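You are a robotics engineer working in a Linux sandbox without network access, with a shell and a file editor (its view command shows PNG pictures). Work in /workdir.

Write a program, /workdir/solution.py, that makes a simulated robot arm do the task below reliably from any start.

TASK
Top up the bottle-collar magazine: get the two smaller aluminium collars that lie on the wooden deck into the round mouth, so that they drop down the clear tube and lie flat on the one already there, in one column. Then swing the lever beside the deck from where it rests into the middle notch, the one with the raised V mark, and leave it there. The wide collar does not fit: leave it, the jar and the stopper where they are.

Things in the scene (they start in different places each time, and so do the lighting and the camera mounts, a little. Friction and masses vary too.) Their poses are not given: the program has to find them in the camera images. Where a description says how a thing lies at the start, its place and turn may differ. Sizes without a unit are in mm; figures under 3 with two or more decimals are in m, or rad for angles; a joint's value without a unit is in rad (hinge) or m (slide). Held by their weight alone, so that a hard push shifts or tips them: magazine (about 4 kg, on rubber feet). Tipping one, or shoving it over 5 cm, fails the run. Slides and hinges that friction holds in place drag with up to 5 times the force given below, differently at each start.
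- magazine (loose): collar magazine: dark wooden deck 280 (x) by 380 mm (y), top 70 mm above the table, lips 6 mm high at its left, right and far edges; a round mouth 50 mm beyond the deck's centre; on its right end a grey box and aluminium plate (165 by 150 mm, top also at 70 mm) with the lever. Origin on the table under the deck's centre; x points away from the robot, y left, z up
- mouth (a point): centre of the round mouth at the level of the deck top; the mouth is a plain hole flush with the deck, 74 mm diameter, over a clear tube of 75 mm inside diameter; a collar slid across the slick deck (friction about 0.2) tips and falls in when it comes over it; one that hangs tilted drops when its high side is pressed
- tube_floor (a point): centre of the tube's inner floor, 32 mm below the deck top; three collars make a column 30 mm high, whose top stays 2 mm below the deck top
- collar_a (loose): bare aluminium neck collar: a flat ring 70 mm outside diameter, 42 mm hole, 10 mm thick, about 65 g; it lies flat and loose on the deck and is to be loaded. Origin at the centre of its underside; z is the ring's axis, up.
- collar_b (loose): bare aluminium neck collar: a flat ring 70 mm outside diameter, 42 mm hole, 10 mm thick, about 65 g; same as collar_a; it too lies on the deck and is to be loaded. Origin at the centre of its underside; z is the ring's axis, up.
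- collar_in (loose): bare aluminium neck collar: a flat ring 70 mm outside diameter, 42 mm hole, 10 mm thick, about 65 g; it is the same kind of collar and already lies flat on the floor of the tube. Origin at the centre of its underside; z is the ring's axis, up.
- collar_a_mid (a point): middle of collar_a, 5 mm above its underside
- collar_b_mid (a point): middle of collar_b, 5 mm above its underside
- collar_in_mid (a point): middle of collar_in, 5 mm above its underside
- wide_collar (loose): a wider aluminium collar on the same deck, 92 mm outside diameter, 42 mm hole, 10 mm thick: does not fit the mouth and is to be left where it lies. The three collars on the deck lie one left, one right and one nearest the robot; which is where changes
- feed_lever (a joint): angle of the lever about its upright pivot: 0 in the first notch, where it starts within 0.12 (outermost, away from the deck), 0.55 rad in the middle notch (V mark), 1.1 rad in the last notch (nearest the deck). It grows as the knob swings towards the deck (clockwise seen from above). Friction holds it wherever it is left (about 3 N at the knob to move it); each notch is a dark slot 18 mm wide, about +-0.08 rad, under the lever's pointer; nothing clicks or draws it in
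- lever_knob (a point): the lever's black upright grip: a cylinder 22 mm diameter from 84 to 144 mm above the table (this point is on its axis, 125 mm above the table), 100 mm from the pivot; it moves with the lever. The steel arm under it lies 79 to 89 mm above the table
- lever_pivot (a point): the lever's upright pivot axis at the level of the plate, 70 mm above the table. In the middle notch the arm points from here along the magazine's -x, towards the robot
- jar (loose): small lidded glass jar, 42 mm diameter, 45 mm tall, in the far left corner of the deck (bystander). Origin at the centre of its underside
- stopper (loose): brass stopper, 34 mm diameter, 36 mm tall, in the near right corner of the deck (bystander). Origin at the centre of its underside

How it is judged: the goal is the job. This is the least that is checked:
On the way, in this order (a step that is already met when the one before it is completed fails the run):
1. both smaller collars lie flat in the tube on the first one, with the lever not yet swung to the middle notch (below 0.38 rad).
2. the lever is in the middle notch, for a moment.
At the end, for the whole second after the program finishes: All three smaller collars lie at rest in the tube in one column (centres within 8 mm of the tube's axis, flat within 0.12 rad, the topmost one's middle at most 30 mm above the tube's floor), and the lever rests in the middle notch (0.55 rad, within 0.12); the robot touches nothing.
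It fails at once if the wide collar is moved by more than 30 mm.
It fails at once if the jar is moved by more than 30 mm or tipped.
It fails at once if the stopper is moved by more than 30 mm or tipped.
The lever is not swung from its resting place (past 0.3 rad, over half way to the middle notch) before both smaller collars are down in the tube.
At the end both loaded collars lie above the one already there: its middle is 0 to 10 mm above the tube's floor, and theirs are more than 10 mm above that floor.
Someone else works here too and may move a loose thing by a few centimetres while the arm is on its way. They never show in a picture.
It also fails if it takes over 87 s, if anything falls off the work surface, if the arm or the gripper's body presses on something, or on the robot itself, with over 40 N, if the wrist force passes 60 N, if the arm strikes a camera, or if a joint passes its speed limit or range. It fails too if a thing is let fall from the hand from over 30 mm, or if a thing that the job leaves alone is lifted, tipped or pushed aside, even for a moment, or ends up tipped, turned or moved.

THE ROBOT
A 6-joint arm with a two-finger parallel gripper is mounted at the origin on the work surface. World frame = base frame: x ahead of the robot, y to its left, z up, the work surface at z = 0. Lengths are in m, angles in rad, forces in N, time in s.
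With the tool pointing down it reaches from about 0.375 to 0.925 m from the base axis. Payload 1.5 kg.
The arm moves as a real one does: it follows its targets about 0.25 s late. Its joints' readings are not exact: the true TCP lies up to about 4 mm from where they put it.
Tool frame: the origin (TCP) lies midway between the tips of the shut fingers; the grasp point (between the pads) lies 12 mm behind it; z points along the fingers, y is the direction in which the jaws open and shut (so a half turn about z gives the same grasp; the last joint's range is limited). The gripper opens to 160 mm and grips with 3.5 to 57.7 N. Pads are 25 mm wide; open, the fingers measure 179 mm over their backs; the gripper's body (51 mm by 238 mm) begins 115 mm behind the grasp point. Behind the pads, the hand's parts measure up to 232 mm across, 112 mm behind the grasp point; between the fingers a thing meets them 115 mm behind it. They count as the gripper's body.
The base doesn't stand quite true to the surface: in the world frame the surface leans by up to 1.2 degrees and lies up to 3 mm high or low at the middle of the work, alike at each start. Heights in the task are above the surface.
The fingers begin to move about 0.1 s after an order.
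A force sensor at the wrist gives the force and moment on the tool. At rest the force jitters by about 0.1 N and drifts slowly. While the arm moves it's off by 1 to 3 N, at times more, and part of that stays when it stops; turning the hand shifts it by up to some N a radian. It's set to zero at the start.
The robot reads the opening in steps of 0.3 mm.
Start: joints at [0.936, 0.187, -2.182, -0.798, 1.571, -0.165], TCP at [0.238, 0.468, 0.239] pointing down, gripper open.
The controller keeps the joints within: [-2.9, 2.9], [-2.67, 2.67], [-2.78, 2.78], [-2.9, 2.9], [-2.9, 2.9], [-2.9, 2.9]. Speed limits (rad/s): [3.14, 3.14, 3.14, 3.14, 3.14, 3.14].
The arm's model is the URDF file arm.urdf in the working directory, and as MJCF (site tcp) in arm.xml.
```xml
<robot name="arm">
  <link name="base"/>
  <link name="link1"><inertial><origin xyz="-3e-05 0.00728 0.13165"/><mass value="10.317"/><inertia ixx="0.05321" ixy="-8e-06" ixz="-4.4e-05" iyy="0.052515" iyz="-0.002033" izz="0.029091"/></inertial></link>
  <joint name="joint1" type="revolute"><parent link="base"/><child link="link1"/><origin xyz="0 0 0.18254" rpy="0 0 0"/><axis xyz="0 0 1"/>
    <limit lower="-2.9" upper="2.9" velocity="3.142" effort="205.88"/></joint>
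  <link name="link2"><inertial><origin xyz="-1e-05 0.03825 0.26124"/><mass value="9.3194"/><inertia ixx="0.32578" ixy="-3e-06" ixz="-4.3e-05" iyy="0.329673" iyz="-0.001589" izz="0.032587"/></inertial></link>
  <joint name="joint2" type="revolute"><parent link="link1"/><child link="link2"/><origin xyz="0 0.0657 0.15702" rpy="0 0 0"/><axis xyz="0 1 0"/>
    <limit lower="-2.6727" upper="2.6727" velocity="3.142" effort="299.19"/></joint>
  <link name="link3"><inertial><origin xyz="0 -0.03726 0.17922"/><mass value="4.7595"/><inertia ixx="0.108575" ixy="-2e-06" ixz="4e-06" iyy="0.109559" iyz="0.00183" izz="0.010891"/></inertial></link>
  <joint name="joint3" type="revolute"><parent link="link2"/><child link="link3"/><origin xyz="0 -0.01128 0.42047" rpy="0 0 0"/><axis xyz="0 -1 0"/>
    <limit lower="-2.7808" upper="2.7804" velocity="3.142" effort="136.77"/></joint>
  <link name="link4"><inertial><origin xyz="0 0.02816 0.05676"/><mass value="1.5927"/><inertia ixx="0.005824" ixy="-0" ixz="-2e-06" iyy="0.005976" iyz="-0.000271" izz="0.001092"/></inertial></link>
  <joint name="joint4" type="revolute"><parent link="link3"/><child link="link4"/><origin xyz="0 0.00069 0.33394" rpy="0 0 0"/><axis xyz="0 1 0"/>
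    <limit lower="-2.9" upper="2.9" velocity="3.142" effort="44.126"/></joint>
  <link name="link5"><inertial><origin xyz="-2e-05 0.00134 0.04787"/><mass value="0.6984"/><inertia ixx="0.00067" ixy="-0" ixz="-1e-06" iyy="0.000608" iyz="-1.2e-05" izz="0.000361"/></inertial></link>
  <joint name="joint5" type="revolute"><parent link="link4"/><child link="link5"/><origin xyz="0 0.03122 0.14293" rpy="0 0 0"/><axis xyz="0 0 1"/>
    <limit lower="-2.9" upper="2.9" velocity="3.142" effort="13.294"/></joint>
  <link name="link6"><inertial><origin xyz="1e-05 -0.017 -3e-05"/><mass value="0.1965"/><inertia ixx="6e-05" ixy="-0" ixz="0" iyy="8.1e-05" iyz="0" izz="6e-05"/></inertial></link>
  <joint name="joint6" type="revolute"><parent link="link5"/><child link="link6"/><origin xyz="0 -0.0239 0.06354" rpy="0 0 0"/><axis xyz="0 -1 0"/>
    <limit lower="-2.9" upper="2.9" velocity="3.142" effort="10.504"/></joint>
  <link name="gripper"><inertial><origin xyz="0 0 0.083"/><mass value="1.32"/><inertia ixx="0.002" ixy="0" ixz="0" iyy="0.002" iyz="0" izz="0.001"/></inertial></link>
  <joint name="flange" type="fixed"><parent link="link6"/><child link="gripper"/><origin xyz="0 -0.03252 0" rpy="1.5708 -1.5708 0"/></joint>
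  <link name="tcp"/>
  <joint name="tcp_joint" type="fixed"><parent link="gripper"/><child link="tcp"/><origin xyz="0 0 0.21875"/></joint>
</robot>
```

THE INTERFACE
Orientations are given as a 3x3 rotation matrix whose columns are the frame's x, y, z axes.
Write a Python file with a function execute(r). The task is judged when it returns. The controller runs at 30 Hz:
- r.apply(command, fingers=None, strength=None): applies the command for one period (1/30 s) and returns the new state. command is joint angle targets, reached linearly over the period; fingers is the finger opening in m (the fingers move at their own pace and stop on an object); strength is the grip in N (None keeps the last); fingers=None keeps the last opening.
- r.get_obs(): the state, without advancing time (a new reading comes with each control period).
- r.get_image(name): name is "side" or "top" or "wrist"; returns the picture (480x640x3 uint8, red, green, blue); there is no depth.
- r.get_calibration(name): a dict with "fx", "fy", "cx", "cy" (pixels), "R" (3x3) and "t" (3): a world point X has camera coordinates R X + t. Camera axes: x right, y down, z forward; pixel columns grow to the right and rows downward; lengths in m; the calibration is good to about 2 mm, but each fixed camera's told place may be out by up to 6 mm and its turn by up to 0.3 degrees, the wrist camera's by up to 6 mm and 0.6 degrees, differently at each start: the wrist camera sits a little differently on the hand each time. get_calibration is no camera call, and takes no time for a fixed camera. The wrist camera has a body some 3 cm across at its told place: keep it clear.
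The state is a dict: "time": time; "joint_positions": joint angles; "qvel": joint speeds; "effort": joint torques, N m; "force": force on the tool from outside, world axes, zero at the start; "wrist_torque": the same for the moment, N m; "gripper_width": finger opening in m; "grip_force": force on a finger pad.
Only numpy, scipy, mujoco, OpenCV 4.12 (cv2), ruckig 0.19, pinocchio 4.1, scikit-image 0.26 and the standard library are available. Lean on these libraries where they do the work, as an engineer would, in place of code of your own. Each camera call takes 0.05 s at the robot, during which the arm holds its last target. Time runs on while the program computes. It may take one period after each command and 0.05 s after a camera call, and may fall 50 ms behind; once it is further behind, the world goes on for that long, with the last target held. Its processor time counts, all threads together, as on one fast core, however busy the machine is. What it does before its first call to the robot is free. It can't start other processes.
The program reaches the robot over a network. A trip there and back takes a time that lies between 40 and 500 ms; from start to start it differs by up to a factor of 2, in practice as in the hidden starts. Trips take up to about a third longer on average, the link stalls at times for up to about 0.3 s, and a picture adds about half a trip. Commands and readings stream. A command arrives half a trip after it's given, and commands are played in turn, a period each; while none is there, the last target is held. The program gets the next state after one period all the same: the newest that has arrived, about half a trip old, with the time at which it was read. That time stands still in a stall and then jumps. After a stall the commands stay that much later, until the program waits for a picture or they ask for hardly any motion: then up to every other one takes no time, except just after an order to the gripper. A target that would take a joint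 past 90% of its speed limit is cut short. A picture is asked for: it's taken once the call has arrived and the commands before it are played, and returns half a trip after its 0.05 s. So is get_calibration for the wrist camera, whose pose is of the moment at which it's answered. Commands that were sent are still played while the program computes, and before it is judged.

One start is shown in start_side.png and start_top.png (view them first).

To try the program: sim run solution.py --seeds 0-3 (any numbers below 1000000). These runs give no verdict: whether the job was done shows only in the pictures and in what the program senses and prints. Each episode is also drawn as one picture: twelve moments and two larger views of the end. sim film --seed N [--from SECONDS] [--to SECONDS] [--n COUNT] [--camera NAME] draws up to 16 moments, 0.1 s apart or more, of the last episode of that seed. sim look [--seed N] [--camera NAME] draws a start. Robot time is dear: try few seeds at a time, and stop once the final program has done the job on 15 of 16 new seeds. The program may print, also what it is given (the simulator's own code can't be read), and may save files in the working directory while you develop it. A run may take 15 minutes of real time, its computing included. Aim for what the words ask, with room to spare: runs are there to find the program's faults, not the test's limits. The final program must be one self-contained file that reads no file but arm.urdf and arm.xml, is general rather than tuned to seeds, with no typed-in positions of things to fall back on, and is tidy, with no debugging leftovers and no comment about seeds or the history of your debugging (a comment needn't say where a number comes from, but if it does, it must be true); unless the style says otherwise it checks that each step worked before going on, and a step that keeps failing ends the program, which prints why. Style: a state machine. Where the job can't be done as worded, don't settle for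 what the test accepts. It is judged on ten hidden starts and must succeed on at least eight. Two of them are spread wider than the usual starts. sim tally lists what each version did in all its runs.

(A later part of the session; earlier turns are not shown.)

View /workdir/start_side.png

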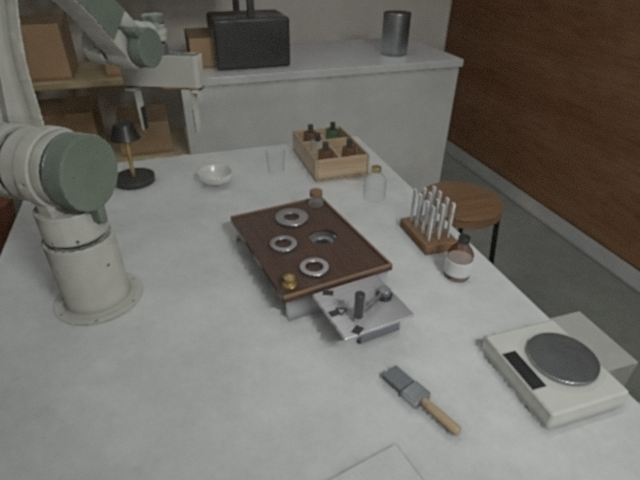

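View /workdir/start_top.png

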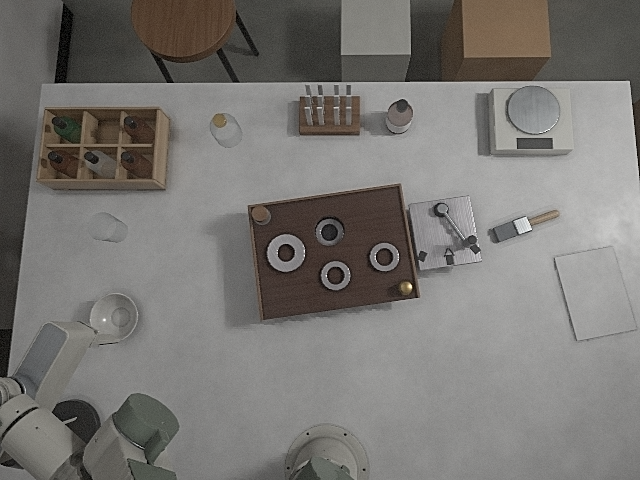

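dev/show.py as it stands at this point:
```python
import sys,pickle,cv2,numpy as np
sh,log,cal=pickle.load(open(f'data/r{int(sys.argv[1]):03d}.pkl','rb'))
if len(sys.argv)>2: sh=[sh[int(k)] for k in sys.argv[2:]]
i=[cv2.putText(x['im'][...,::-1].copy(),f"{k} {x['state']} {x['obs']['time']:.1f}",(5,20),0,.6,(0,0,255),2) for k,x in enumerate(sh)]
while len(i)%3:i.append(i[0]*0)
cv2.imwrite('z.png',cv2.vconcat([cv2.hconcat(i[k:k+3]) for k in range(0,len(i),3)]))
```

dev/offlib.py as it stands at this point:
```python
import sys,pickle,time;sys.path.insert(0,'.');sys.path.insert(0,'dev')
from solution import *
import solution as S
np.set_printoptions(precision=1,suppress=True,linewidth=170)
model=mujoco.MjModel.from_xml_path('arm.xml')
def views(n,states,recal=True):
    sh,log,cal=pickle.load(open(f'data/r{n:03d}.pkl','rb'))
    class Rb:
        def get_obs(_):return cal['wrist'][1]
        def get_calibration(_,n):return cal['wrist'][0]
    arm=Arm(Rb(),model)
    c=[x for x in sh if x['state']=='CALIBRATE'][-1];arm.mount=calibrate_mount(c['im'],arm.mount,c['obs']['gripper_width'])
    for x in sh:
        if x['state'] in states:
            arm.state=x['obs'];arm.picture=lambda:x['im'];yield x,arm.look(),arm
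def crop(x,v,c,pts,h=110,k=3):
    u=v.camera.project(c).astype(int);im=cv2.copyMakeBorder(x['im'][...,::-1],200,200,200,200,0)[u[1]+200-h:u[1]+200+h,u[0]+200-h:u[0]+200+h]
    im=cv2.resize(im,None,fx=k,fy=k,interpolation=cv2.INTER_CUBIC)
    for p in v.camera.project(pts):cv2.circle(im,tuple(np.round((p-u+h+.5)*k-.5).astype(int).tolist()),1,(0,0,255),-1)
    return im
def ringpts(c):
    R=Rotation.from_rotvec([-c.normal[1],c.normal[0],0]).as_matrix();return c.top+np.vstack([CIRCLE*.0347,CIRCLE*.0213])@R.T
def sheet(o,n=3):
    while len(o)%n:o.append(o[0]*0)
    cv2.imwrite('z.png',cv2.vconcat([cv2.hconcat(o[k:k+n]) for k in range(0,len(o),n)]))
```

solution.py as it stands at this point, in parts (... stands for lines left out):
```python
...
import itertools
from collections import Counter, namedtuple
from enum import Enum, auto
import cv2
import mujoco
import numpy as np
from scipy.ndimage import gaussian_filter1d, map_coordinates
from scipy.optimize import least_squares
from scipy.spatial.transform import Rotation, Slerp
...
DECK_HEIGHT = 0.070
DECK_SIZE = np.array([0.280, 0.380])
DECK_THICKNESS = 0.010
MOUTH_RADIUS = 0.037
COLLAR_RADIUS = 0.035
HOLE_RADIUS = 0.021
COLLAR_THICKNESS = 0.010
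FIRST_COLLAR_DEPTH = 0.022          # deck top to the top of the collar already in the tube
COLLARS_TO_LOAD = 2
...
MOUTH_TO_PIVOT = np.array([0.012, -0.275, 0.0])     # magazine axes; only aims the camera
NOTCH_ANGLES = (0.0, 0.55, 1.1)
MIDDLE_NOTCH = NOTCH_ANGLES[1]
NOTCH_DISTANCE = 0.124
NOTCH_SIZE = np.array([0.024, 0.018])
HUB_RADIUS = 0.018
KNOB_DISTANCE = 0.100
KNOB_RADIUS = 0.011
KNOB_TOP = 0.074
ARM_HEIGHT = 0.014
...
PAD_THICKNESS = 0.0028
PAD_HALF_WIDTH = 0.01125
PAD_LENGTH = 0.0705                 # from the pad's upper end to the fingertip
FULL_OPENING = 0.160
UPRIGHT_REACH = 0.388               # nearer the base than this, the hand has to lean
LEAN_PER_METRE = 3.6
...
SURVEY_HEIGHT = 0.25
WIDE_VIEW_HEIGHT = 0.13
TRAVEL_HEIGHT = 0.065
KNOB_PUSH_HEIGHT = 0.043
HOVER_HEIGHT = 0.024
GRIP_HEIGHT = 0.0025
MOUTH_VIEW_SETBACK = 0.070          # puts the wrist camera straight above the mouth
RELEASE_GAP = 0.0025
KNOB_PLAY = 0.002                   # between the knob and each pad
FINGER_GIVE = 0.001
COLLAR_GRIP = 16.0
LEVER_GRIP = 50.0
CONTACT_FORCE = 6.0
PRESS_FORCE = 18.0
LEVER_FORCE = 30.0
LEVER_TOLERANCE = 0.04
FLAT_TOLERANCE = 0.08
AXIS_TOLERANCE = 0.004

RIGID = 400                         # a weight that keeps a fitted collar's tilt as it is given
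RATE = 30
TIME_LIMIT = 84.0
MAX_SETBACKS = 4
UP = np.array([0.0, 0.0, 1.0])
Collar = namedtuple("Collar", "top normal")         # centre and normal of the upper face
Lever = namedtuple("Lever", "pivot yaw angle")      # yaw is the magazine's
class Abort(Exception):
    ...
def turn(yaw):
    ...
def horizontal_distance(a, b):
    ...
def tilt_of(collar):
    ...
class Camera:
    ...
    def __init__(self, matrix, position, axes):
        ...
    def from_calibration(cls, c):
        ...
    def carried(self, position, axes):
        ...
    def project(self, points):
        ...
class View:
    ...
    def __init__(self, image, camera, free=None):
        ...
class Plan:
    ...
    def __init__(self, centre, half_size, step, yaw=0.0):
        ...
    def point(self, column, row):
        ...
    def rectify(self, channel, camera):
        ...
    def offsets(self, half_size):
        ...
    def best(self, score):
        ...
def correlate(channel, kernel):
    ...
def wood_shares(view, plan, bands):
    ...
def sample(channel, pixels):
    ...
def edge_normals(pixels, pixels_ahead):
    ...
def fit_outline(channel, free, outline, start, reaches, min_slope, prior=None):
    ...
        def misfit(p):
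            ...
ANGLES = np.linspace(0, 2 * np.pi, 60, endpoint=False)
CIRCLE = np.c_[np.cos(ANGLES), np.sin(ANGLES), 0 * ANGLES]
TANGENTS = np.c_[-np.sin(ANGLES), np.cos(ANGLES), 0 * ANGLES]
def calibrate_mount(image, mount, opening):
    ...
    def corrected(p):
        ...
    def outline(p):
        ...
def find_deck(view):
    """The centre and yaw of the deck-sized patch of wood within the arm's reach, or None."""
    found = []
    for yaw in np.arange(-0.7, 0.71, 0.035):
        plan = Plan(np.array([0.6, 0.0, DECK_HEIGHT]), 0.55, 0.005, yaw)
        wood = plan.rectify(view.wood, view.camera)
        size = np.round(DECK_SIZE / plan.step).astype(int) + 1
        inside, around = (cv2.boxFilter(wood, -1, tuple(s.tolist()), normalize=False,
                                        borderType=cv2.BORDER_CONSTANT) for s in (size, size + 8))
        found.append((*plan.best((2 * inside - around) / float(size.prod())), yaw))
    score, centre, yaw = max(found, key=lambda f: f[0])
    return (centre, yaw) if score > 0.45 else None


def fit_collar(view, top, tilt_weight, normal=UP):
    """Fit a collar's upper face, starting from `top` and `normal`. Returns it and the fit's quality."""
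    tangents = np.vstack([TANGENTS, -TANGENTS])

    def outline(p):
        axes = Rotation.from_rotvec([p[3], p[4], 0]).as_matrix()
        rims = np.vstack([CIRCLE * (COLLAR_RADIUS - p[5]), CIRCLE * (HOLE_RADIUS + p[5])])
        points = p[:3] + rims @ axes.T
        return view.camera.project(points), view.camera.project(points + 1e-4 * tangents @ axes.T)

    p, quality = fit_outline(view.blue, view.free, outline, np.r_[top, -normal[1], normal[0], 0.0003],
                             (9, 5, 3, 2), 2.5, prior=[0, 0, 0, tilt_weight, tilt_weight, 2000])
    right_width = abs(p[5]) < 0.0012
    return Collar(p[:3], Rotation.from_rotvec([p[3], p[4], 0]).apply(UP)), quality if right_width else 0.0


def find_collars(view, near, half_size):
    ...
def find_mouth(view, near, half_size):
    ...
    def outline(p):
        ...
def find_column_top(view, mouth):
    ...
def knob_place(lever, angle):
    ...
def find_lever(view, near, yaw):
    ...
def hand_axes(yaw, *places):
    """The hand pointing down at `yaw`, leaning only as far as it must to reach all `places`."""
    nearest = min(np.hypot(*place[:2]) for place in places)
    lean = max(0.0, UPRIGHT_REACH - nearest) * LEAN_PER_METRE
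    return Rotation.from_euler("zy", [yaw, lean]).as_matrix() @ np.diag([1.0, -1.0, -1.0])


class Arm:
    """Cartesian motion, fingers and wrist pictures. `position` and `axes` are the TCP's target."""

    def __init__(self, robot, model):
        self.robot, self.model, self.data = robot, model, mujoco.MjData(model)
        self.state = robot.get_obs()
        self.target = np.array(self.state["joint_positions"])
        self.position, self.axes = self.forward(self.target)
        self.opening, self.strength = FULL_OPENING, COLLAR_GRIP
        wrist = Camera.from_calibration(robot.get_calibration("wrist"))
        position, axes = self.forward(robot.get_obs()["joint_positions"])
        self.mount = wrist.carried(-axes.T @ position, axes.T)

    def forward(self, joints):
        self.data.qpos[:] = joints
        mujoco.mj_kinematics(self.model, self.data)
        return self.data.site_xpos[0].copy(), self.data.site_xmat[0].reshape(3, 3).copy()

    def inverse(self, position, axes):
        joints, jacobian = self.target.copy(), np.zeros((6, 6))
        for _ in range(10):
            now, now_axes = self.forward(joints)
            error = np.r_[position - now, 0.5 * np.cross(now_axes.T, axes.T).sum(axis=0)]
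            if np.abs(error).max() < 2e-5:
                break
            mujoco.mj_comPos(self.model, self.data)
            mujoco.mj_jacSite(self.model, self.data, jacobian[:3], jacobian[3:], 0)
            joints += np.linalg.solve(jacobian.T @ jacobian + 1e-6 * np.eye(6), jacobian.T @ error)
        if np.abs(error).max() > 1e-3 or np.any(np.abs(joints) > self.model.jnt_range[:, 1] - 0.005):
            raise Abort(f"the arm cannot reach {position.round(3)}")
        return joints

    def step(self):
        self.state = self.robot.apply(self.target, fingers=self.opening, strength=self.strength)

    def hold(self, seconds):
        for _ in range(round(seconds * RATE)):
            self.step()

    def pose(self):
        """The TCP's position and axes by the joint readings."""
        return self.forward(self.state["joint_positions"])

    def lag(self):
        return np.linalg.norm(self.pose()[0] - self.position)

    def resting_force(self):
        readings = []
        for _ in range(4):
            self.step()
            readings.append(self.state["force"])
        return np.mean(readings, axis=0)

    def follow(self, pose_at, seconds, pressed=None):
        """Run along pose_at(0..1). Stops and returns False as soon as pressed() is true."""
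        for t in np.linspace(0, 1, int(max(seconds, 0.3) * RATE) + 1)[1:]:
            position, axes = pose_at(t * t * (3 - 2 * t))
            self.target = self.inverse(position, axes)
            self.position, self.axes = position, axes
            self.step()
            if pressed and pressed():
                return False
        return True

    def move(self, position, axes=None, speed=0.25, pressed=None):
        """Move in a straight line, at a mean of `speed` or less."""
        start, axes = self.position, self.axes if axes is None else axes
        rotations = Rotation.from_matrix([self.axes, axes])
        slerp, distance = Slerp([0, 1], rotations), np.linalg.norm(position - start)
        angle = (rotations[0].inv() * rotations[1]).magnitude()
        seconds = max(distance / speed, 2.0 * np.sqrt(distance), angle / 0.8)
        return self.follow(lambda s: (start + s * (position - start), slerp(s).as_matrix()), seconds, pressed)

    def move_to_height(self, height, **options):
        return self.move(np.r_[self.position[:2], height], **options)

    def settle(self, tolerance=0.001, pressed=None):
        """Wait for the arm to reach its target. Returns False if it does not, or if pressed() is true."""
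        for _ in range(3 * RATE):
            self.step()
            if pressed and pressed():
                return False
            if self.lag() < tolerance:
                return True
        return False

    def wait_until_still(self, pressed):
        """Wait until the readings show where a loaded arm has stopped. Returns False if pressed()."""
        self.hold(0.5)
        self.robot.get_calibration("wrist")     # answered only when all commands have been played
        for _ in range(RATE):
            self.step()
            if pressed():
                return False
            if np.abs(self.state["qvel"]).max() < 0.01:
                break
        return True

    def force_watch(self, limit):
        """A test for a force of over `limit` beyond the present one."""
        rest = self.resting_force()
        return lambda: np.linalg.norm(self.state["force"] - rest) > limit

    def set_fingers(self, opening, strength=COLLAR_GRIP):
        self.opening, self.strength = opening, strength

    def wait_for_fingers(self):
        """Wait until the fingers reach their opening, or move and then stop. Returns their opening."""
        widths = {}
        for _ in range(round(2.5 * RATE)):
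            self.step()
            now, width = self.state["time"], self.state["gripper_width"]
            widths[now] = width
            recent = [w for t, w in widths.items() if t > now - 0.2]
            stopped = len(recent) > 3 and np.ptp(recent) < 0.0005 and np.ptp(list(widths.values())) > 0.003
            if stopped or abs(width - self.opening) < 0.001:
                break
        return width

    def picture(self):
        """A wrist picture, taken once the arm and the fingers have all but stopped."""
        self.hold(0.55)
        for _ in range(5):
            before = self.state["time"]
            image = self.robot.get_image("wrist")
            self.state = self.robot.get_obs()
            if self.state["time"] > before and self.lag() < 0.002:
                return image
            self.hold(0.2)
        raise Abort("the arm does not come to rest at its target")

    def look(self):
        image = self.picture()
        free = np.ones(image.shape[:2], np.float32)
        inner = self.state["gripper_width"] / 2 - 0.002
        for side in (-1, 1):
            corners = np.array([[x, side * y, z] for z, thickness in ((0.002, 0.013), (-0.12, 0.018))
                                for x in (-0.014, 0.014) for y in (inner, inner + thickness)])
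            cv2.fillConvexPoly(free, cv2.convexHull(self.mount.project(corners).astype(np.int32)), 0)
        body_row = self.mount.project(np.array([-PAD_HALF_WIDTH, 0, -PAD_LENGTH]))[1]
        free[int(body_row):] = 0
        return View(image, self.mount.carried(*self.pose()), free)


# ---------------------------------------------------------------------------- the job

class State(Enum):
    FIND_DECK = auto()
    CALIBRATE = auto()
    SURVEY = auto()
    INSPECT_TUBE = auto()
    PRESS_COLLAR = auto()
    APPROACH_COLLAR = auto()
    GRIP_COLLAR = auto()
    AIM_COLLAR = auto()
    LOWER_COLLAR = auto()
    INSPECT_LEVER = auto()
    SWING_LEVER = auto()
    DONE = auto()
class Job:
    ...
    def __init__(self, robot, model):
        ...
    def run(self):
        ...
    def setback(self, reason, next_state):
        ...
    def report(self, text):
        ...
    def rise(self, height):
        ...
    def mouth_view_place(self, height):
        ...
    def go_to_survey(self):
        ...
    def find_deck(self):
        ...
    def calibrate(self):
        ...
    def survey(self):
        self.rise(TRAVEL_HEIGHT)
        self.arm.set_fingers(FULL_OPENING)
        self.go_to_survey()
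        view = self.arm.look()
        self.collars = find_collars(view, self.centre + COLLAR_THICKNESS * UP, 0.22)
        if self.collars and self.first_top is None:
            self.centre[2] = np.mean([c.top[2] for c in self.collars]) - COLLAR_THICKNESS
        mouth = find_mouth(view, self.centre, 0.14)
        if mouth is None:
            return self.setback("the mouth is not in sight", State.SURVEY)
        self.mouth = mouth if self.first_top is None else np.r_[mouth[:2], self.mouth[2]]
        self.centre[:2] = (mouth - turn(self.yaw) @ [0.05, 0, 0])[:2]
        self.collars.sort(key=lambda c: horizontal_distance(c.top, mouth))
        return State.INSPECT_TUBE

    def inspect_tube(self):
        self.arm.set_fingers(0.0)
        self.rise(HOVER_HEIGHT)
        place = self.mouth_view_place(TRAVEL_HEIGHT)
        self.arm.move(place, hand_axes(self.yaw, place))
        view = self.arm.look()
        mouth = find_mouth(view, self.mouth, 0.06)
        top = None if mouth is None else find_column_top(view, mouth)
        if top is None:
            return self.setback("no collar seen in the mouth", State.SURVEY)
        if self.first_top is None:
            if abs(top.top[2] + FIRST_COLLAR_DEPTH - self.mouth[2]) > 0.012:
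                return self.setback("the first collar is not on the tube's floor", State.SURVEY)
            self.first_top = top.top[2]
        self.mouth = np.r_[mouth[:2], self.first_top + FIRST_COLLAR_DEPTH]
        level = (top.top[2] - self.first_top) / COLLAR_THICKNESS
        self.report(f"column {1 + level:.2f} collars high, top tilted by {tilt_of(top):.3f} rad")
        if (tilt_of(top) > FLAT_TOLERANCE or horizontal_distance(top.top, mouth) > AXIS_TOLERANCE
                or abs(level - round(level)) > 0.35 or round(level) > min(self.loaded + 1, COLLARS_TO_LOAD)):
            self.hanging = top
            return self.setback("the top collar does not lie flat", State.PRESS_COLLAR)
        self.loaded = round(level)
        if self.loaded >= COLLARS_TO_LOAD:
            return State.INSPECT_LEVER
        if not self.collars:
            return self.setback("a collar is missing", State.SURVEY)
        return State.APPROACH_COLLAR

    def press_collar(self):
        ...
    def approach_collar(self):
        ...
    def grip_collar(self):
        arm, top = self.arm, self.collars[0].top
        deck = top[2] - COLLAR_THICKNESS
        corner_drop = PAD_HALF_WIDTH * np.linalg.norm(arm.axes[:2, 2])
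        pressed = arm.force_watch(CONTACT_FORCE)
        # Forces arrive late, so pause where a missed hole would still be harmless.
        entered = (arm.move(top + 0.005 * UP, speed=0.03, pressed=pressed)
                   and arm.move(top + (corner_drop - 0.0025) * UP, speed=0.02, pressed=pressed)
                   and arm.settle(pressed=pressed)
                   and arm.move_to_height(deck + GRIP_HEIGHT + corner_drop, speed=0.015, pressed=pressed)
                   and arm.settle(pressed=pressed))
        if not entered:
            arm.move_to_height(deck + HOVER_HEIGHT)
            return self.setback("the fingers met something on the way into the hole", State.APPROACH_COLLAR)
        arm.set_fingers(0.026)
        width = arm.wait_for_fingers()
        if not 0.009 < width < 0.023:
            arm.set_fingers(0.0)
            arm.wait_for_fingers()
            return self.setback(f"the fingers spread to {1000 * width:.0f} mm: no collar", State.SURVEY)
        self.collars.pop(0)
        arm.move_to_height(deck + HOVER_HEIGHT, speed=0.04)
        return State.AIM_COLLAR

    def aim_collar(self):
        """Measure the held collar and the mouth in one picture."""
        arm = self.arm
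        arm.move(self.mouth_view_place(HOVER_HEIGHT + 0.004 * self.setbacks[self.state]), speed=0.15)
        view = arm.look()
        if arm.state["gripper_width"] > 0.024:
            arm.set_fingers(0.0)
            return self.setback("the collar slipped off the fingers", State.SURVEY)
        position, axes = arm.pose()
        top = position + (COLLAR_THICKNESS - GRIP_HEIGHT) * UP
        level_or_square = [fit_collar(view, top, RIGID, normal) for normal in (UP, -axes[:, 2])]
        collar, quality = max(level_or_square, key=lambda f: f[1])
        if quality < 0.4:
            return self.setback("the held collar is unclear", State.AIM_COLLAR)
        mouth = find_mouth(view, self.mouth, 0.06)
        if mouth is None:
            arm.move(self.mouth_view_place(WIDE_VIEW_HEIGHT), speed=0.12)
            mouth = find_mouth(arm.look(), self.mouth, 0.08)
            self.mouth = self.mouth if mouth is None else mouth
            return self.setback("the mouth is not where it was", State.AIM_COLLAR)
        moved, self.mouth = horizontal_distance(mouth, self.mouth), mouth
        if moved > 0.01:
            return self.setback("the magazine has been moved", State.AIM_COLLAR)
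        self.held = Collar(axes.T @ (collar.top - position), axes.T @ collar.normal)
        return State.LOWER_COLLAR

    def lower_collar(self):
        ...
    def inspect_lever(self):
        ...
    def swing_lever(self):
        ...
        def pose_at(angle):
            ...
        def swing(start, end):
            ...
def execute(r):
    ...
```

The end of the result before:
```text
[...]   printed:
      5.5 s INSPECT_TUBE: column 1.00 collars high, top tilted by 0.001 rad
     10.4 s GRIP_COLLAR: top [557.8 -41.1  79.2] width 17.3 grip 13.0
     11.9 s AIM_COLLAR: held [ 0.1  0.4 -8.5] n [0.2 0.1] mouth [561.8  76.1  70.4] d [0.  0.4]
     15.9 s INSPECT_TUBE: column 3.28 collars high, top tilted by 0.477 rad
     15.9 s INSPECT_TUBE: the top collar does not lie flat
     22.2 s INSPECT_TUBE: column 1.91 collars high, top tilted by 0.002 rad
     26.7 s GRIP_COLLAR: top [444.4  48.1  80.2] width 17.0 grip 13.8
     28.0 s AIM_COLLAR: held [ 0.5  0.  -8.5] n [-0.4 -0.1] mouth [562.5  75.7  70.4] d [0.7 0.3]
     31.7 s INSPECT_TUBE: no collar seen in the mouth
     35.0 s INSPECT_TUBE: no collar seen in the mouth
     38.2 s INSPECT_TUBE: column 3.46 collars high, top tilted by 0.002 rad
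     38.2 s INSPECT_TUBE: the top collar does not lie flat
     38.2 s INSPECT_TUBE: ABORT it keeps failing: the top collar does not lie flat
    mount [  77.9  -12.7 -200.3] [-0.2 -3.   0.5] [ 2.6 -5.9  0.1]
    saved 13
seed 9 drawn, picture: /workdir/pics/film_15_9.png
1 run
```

```bash
cd /workdir; python dev/show.py 12 9 10 12; cp z.png z1.png; python dev/show.py 13 6 7 10 11 12 14; python -c "
import cv2
cv2.imwrite('z.png',cv2.vconcat([cv2.imread(f) for f in('z1.png','z.png')]))"
```

View /workdir/z.png

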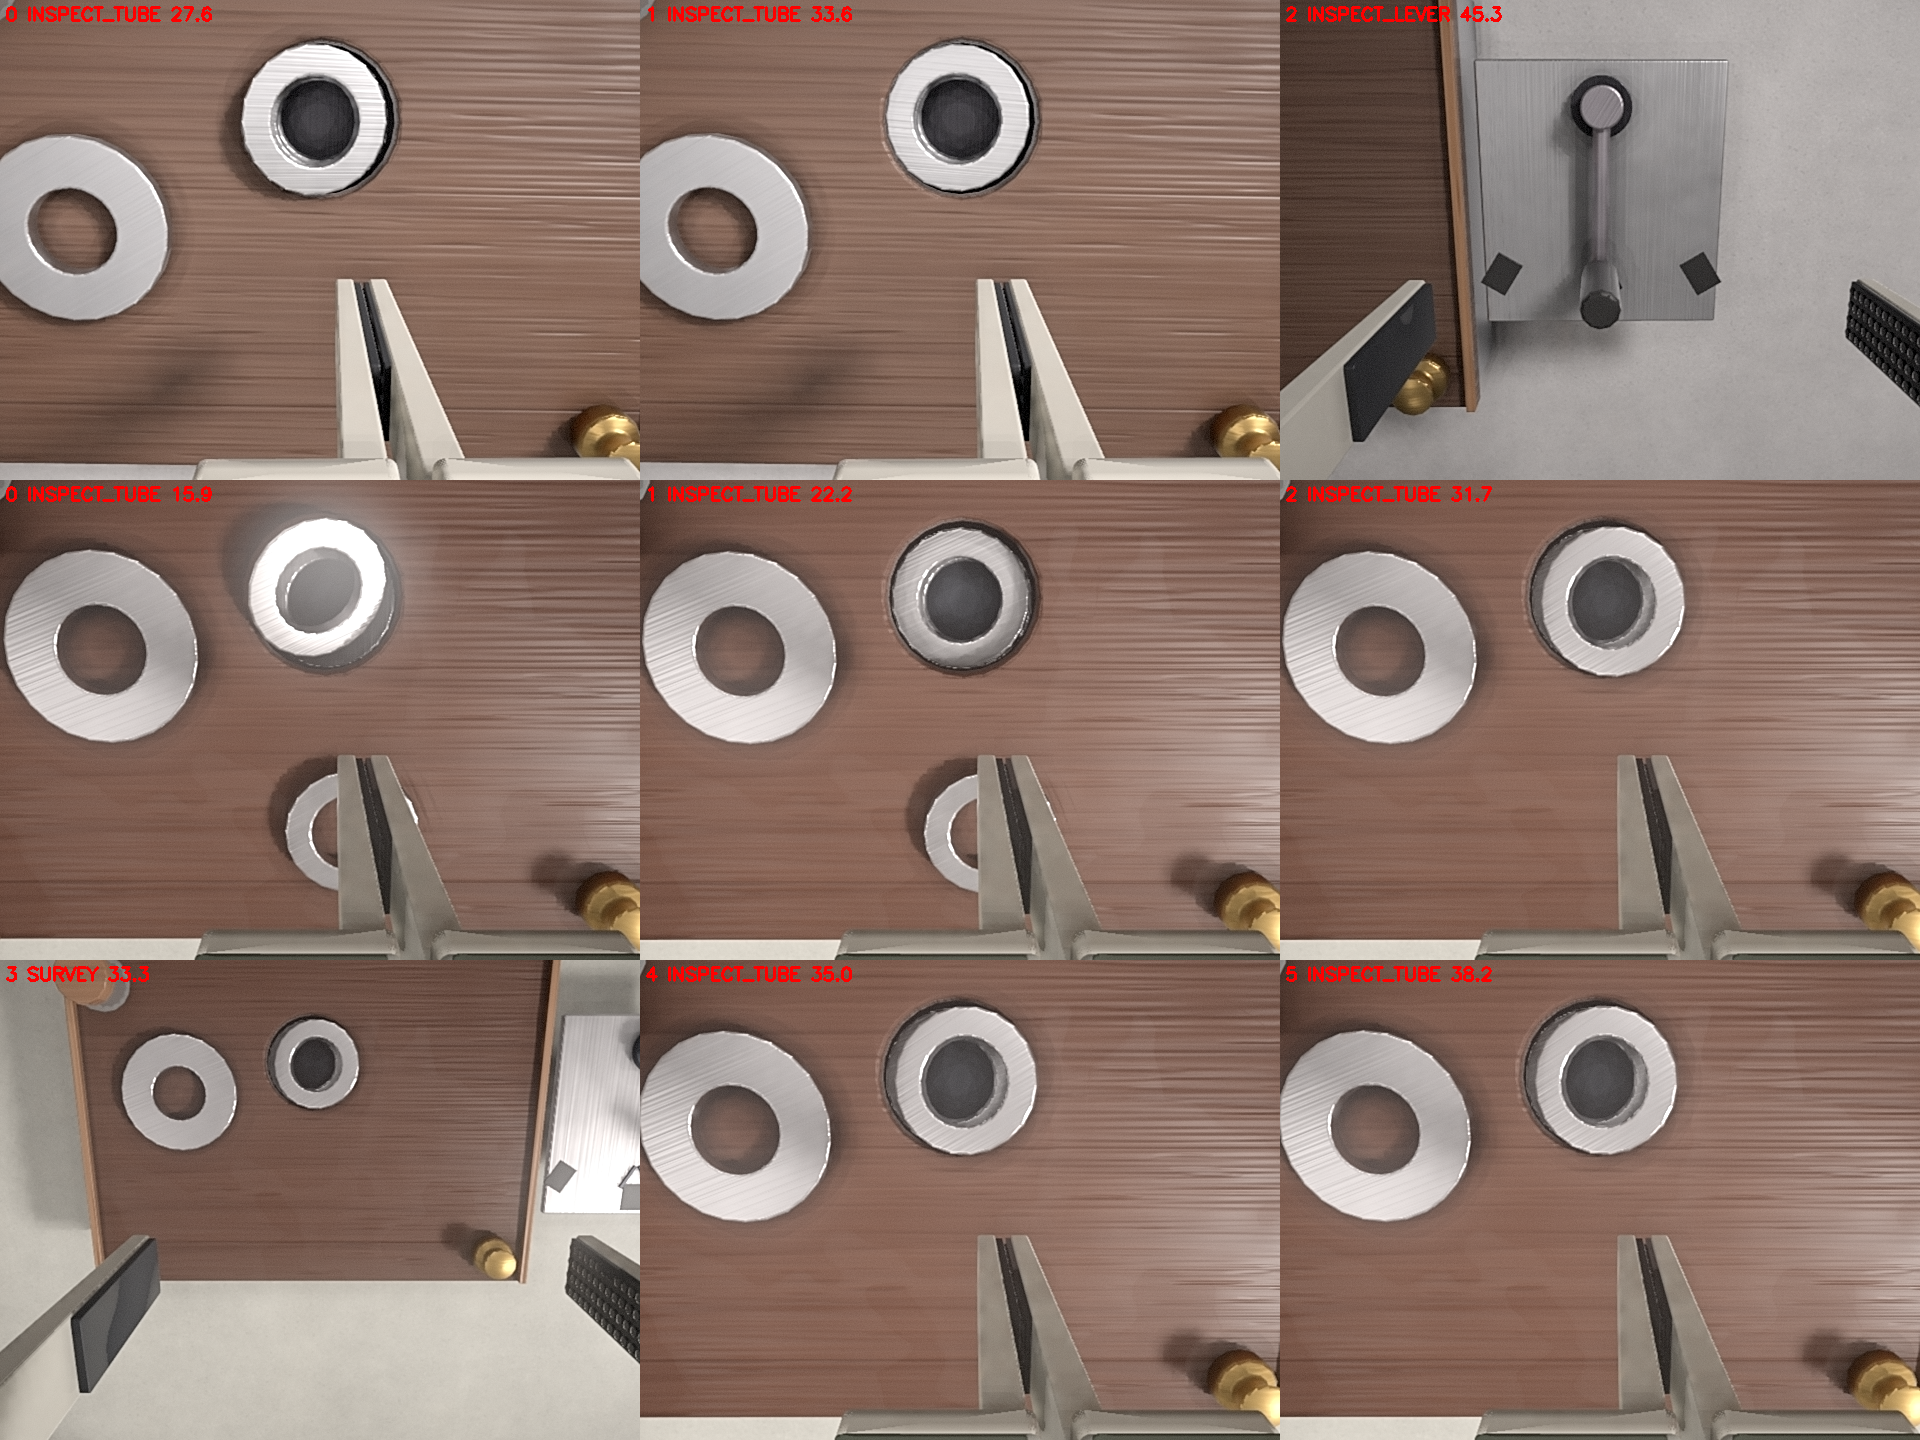

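```bash
cd /workdir; python - <<'E'
s=open('solution.py').read()
def rep(a,b):
    global s
    assert s.count(a)==1,a
    s=s.replace(a,b)
rep('''        top = None if mouth is None else find_column_top(view, mouth)
''','''        if mouth is None:
            mouth = self.mouth      # a hanging collar may hide the rim
        top = find_column_top(view, mouth)
''')
rep('''        self.loaded = round(level)
''','''        if round(level) > self.loaded:
            self.setbacks.clear()
        self.loaded = round(level)
''')
rep("if score > 0.45 else None","if score > 0.6 else None")
rep("(9, 5, 3, 2), 2.5","(14, 8, 4, 2), 2.5")
rep("AXIS_TOLERANCE = 0.004","AXIS_TOLERANCE = 0.0045")
open('solution.py','w').write(s)
E
cat > dev/off7.py <<'E'
from offlib import *
rng=np.random.default_rng(0)
for n in map(int,sys.argv[1:]):
  for x,v,arm in views(n,['APPROACH_COLLAR','INSPECT_TUBE','AIM_COLLAR','SURVEY']):
    p,R=arm.pose();st=x['state']
    if st[:2]=='AP':
        r=[find_collars(v,p-.011*UP+rng.normal(0,.002,3),.06) for _ in range(6)];t=[min(c,key=lambda c:horizontal_distance(c.top,p)).top for c in r if c];print(n,'A',len(t),np.ptp(t,axis=0)*1e3 if t else '',end='; ')
    elif st[:2]=='AI':
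        c,q=fit_collar(v,p+.0075*UP,RIGID);print('H',R.T@(c.top-p)*1e3,round(q,2),end='; ')
    elif st[0]=='S':print('S',len(find_collars(v,x['centre']+.01*UP,.22)),end='; ')
    else:
        m=find_mouth(v,x['mouth'],.06);m=x['mouth'] if m is None else m;c=find_column_top(v,m);print('T',c and ((c.top-m)*1e3,round(float(tilt_of(c)),2)),end='; ')
  print()
E
python dev/off7.py 1 2 3 4 5 6 7 8 10 11 12 13 | sed 's/array//g'
```

```text
S 2; T (([ -0.2,   0.9, -20.1]), 0.0); 1 A 6 [0. 0. 0.]; H [-0.1  0.2 -6.8] 0.82; T (([ -0.4,  -0.3, -12.4]), 0.0); 1 A 6 [0. 0. 0.]; H [ 0.1 -0.1 -7.2] 0.82; T (([ 0.3,  0.4, -2.3]), 0.0); 
S 2; T (([ -0.4,  -0.1, -18.9]), 0.0); 2 A 6 [0. 0. 0.]; H [ 0.2 -0.  -8.5] 0.86; T (([ -0.5,  -1. , -12.3]), 0.0); 2 A 6 [0. 0. 0.]; H [-0.3 -0.5 -7. ] 0.89; T (([ 1.3, -0.2, -1. ]), 0.0); 
S 2; T (([  0.9,   0.7, -19.4]), 0.0); 3 A 6 [0. 0. 0.]; H [ 0.1  0.4 -7.9] 0.83; T (([ -1.4,   0.5, -12.9]), 0.0); 3 A 6 [0. 0. 0.]; H [ 0.1  0.3 -8. ] 0.85; T (([-0.6, -0.4, -1.9]), 0.0); 
S 2; T (([  0.5,   0.6, -17.6]), 0.0); 4 A 6 [0. 0. 0.]; H [ 0.3  0.1 -8.5] 0.74; T (([ -1.2,  -0.7, -12.5]), 0.0); 4 A 6 [0. 0. 0.]; H [ 0.1  0.3 -8.1] 0.76; T (([ 0.4, -0.8, -3.3]), 0.0); 
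S 2; T (([ -0.7,  -0.1, -17.7]), 0.0); 5 A 6 [0. 0. 0.]; H [ 0.1  0.3 -8.3] 0.83; T (([  0.3,   0.1, -11.8]), 0.0); 5 A 6 [0. 0. 0.]; H [ 0.1  0.3 -7.7] 0.76; T (([ 0.4, -0.2, -2.2]), 0.0); 
S 2; T (([ -0.8,  -0.1, -17.2]), 0.0); 6 A 6 [0. 0. 0.]; H [ 0.1 -0.1 -8.2] 0.87; T (([  0.1,  -0.2, -12.1]), 0.0); 6 A 6 [0. 0. 0.]; H [-0.1 -0.2 -7.4] 0.85; T (([ 0.4, -0.2, -3. ]), 0.0); 
S 2; T (([  0.4,  -0.3, -18. ]), 0.0); T (([  0.4,  -0.3, -17.8]), 0.0); 7 A 6 [0. 0. 0.]; H [ 0.  -0.  -8.1] 0.79; T (([  0.5,  -0.6, -11.9]), 0.0); 7 A 6 [0. 0. 0.]; H [ 0.1 -0.1 -8.5] 0.81; T (([ 0.4, -0. , -2.1]), 0.0); 
S 2; T (([  0.4,   0.5, -17.3]), 0.0); 8 A 6 [0. 0. 0.]; H [ 0.2  0.1 -8.4] 0.74; T (([  0.3,  -0.4, -11.5]), 0.0); 8 A 6 [0. 0. 0.]; H [ 0.1  0.3 -8.1] 0.8; T (([ 0.7, -0.4, -2.8]), 0.0); 
S 2; T (([ -0.8,  -0. , -17.4]), 0.0); 10 A 6 [0. 0. 0.]; H [ 0.1 -0.  -8.1] 0.85; T (([  0.2,  -0.1, -11.6]), 0.0); 10 A 6 [0. 0. 0.]; H [-1.1  0.1 -5.7] 0.86; H [-1.6  0.2 -6. ] 0.68; T (([ 0.1,  0.3, -2.8]), 0.0); 
S 2; T (([  0.9,  -0.1, -18.2]), 0.0); 11 A 6 [0. 0. 0.]; H [ 0.2  0.3 -8.4] 0.81; T (([ -2.5,  -0.1, -13.7]), 0.0); 11 A 6 [0. 0. 0.]; H [ 0.1  0.3 -7.9] 0.83; T (([ 0.4, -1.3, -1.8]), 0.0); 
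S 2; T (([  1.2,   0.2, -17.8]), 0.0); 12 A 6 [0. 0. 0.]; H [ 0.   0.1 -7.8] 0.82; T (([ -0.8,   0.9, -13. ]), 0.0); 12 A 6 [0. 0. 0.]; H [-0.2  0.5 -7.2] 0.75; T (([0.4, 2.2, 3.5]), 0.0); T (([ 0.7,  1.9, -1.8]), 0.0); 
S 2; T (([  0.4,   0.9, -18.3]), 0.0); 13 A 6 [0. 0. 0.]; H [ 0.1  0.4 -8.5] 0.85; T (([1.7, 2.7, 0.8]), 0.48); T (([ -1.1,   0.9, -12.9]), 0.0); 13 A 6 [0. 0. 0.]; H [ 0.5  0.  -8.5] 0.85; T (([-2.3, -4.9,  4.4]), 0.0); S 0; T (([-1.8, -1.8,  3.1]), 0.0); S 0; T (([ 0.6, -1.1,  5.7]), 0.25);
```

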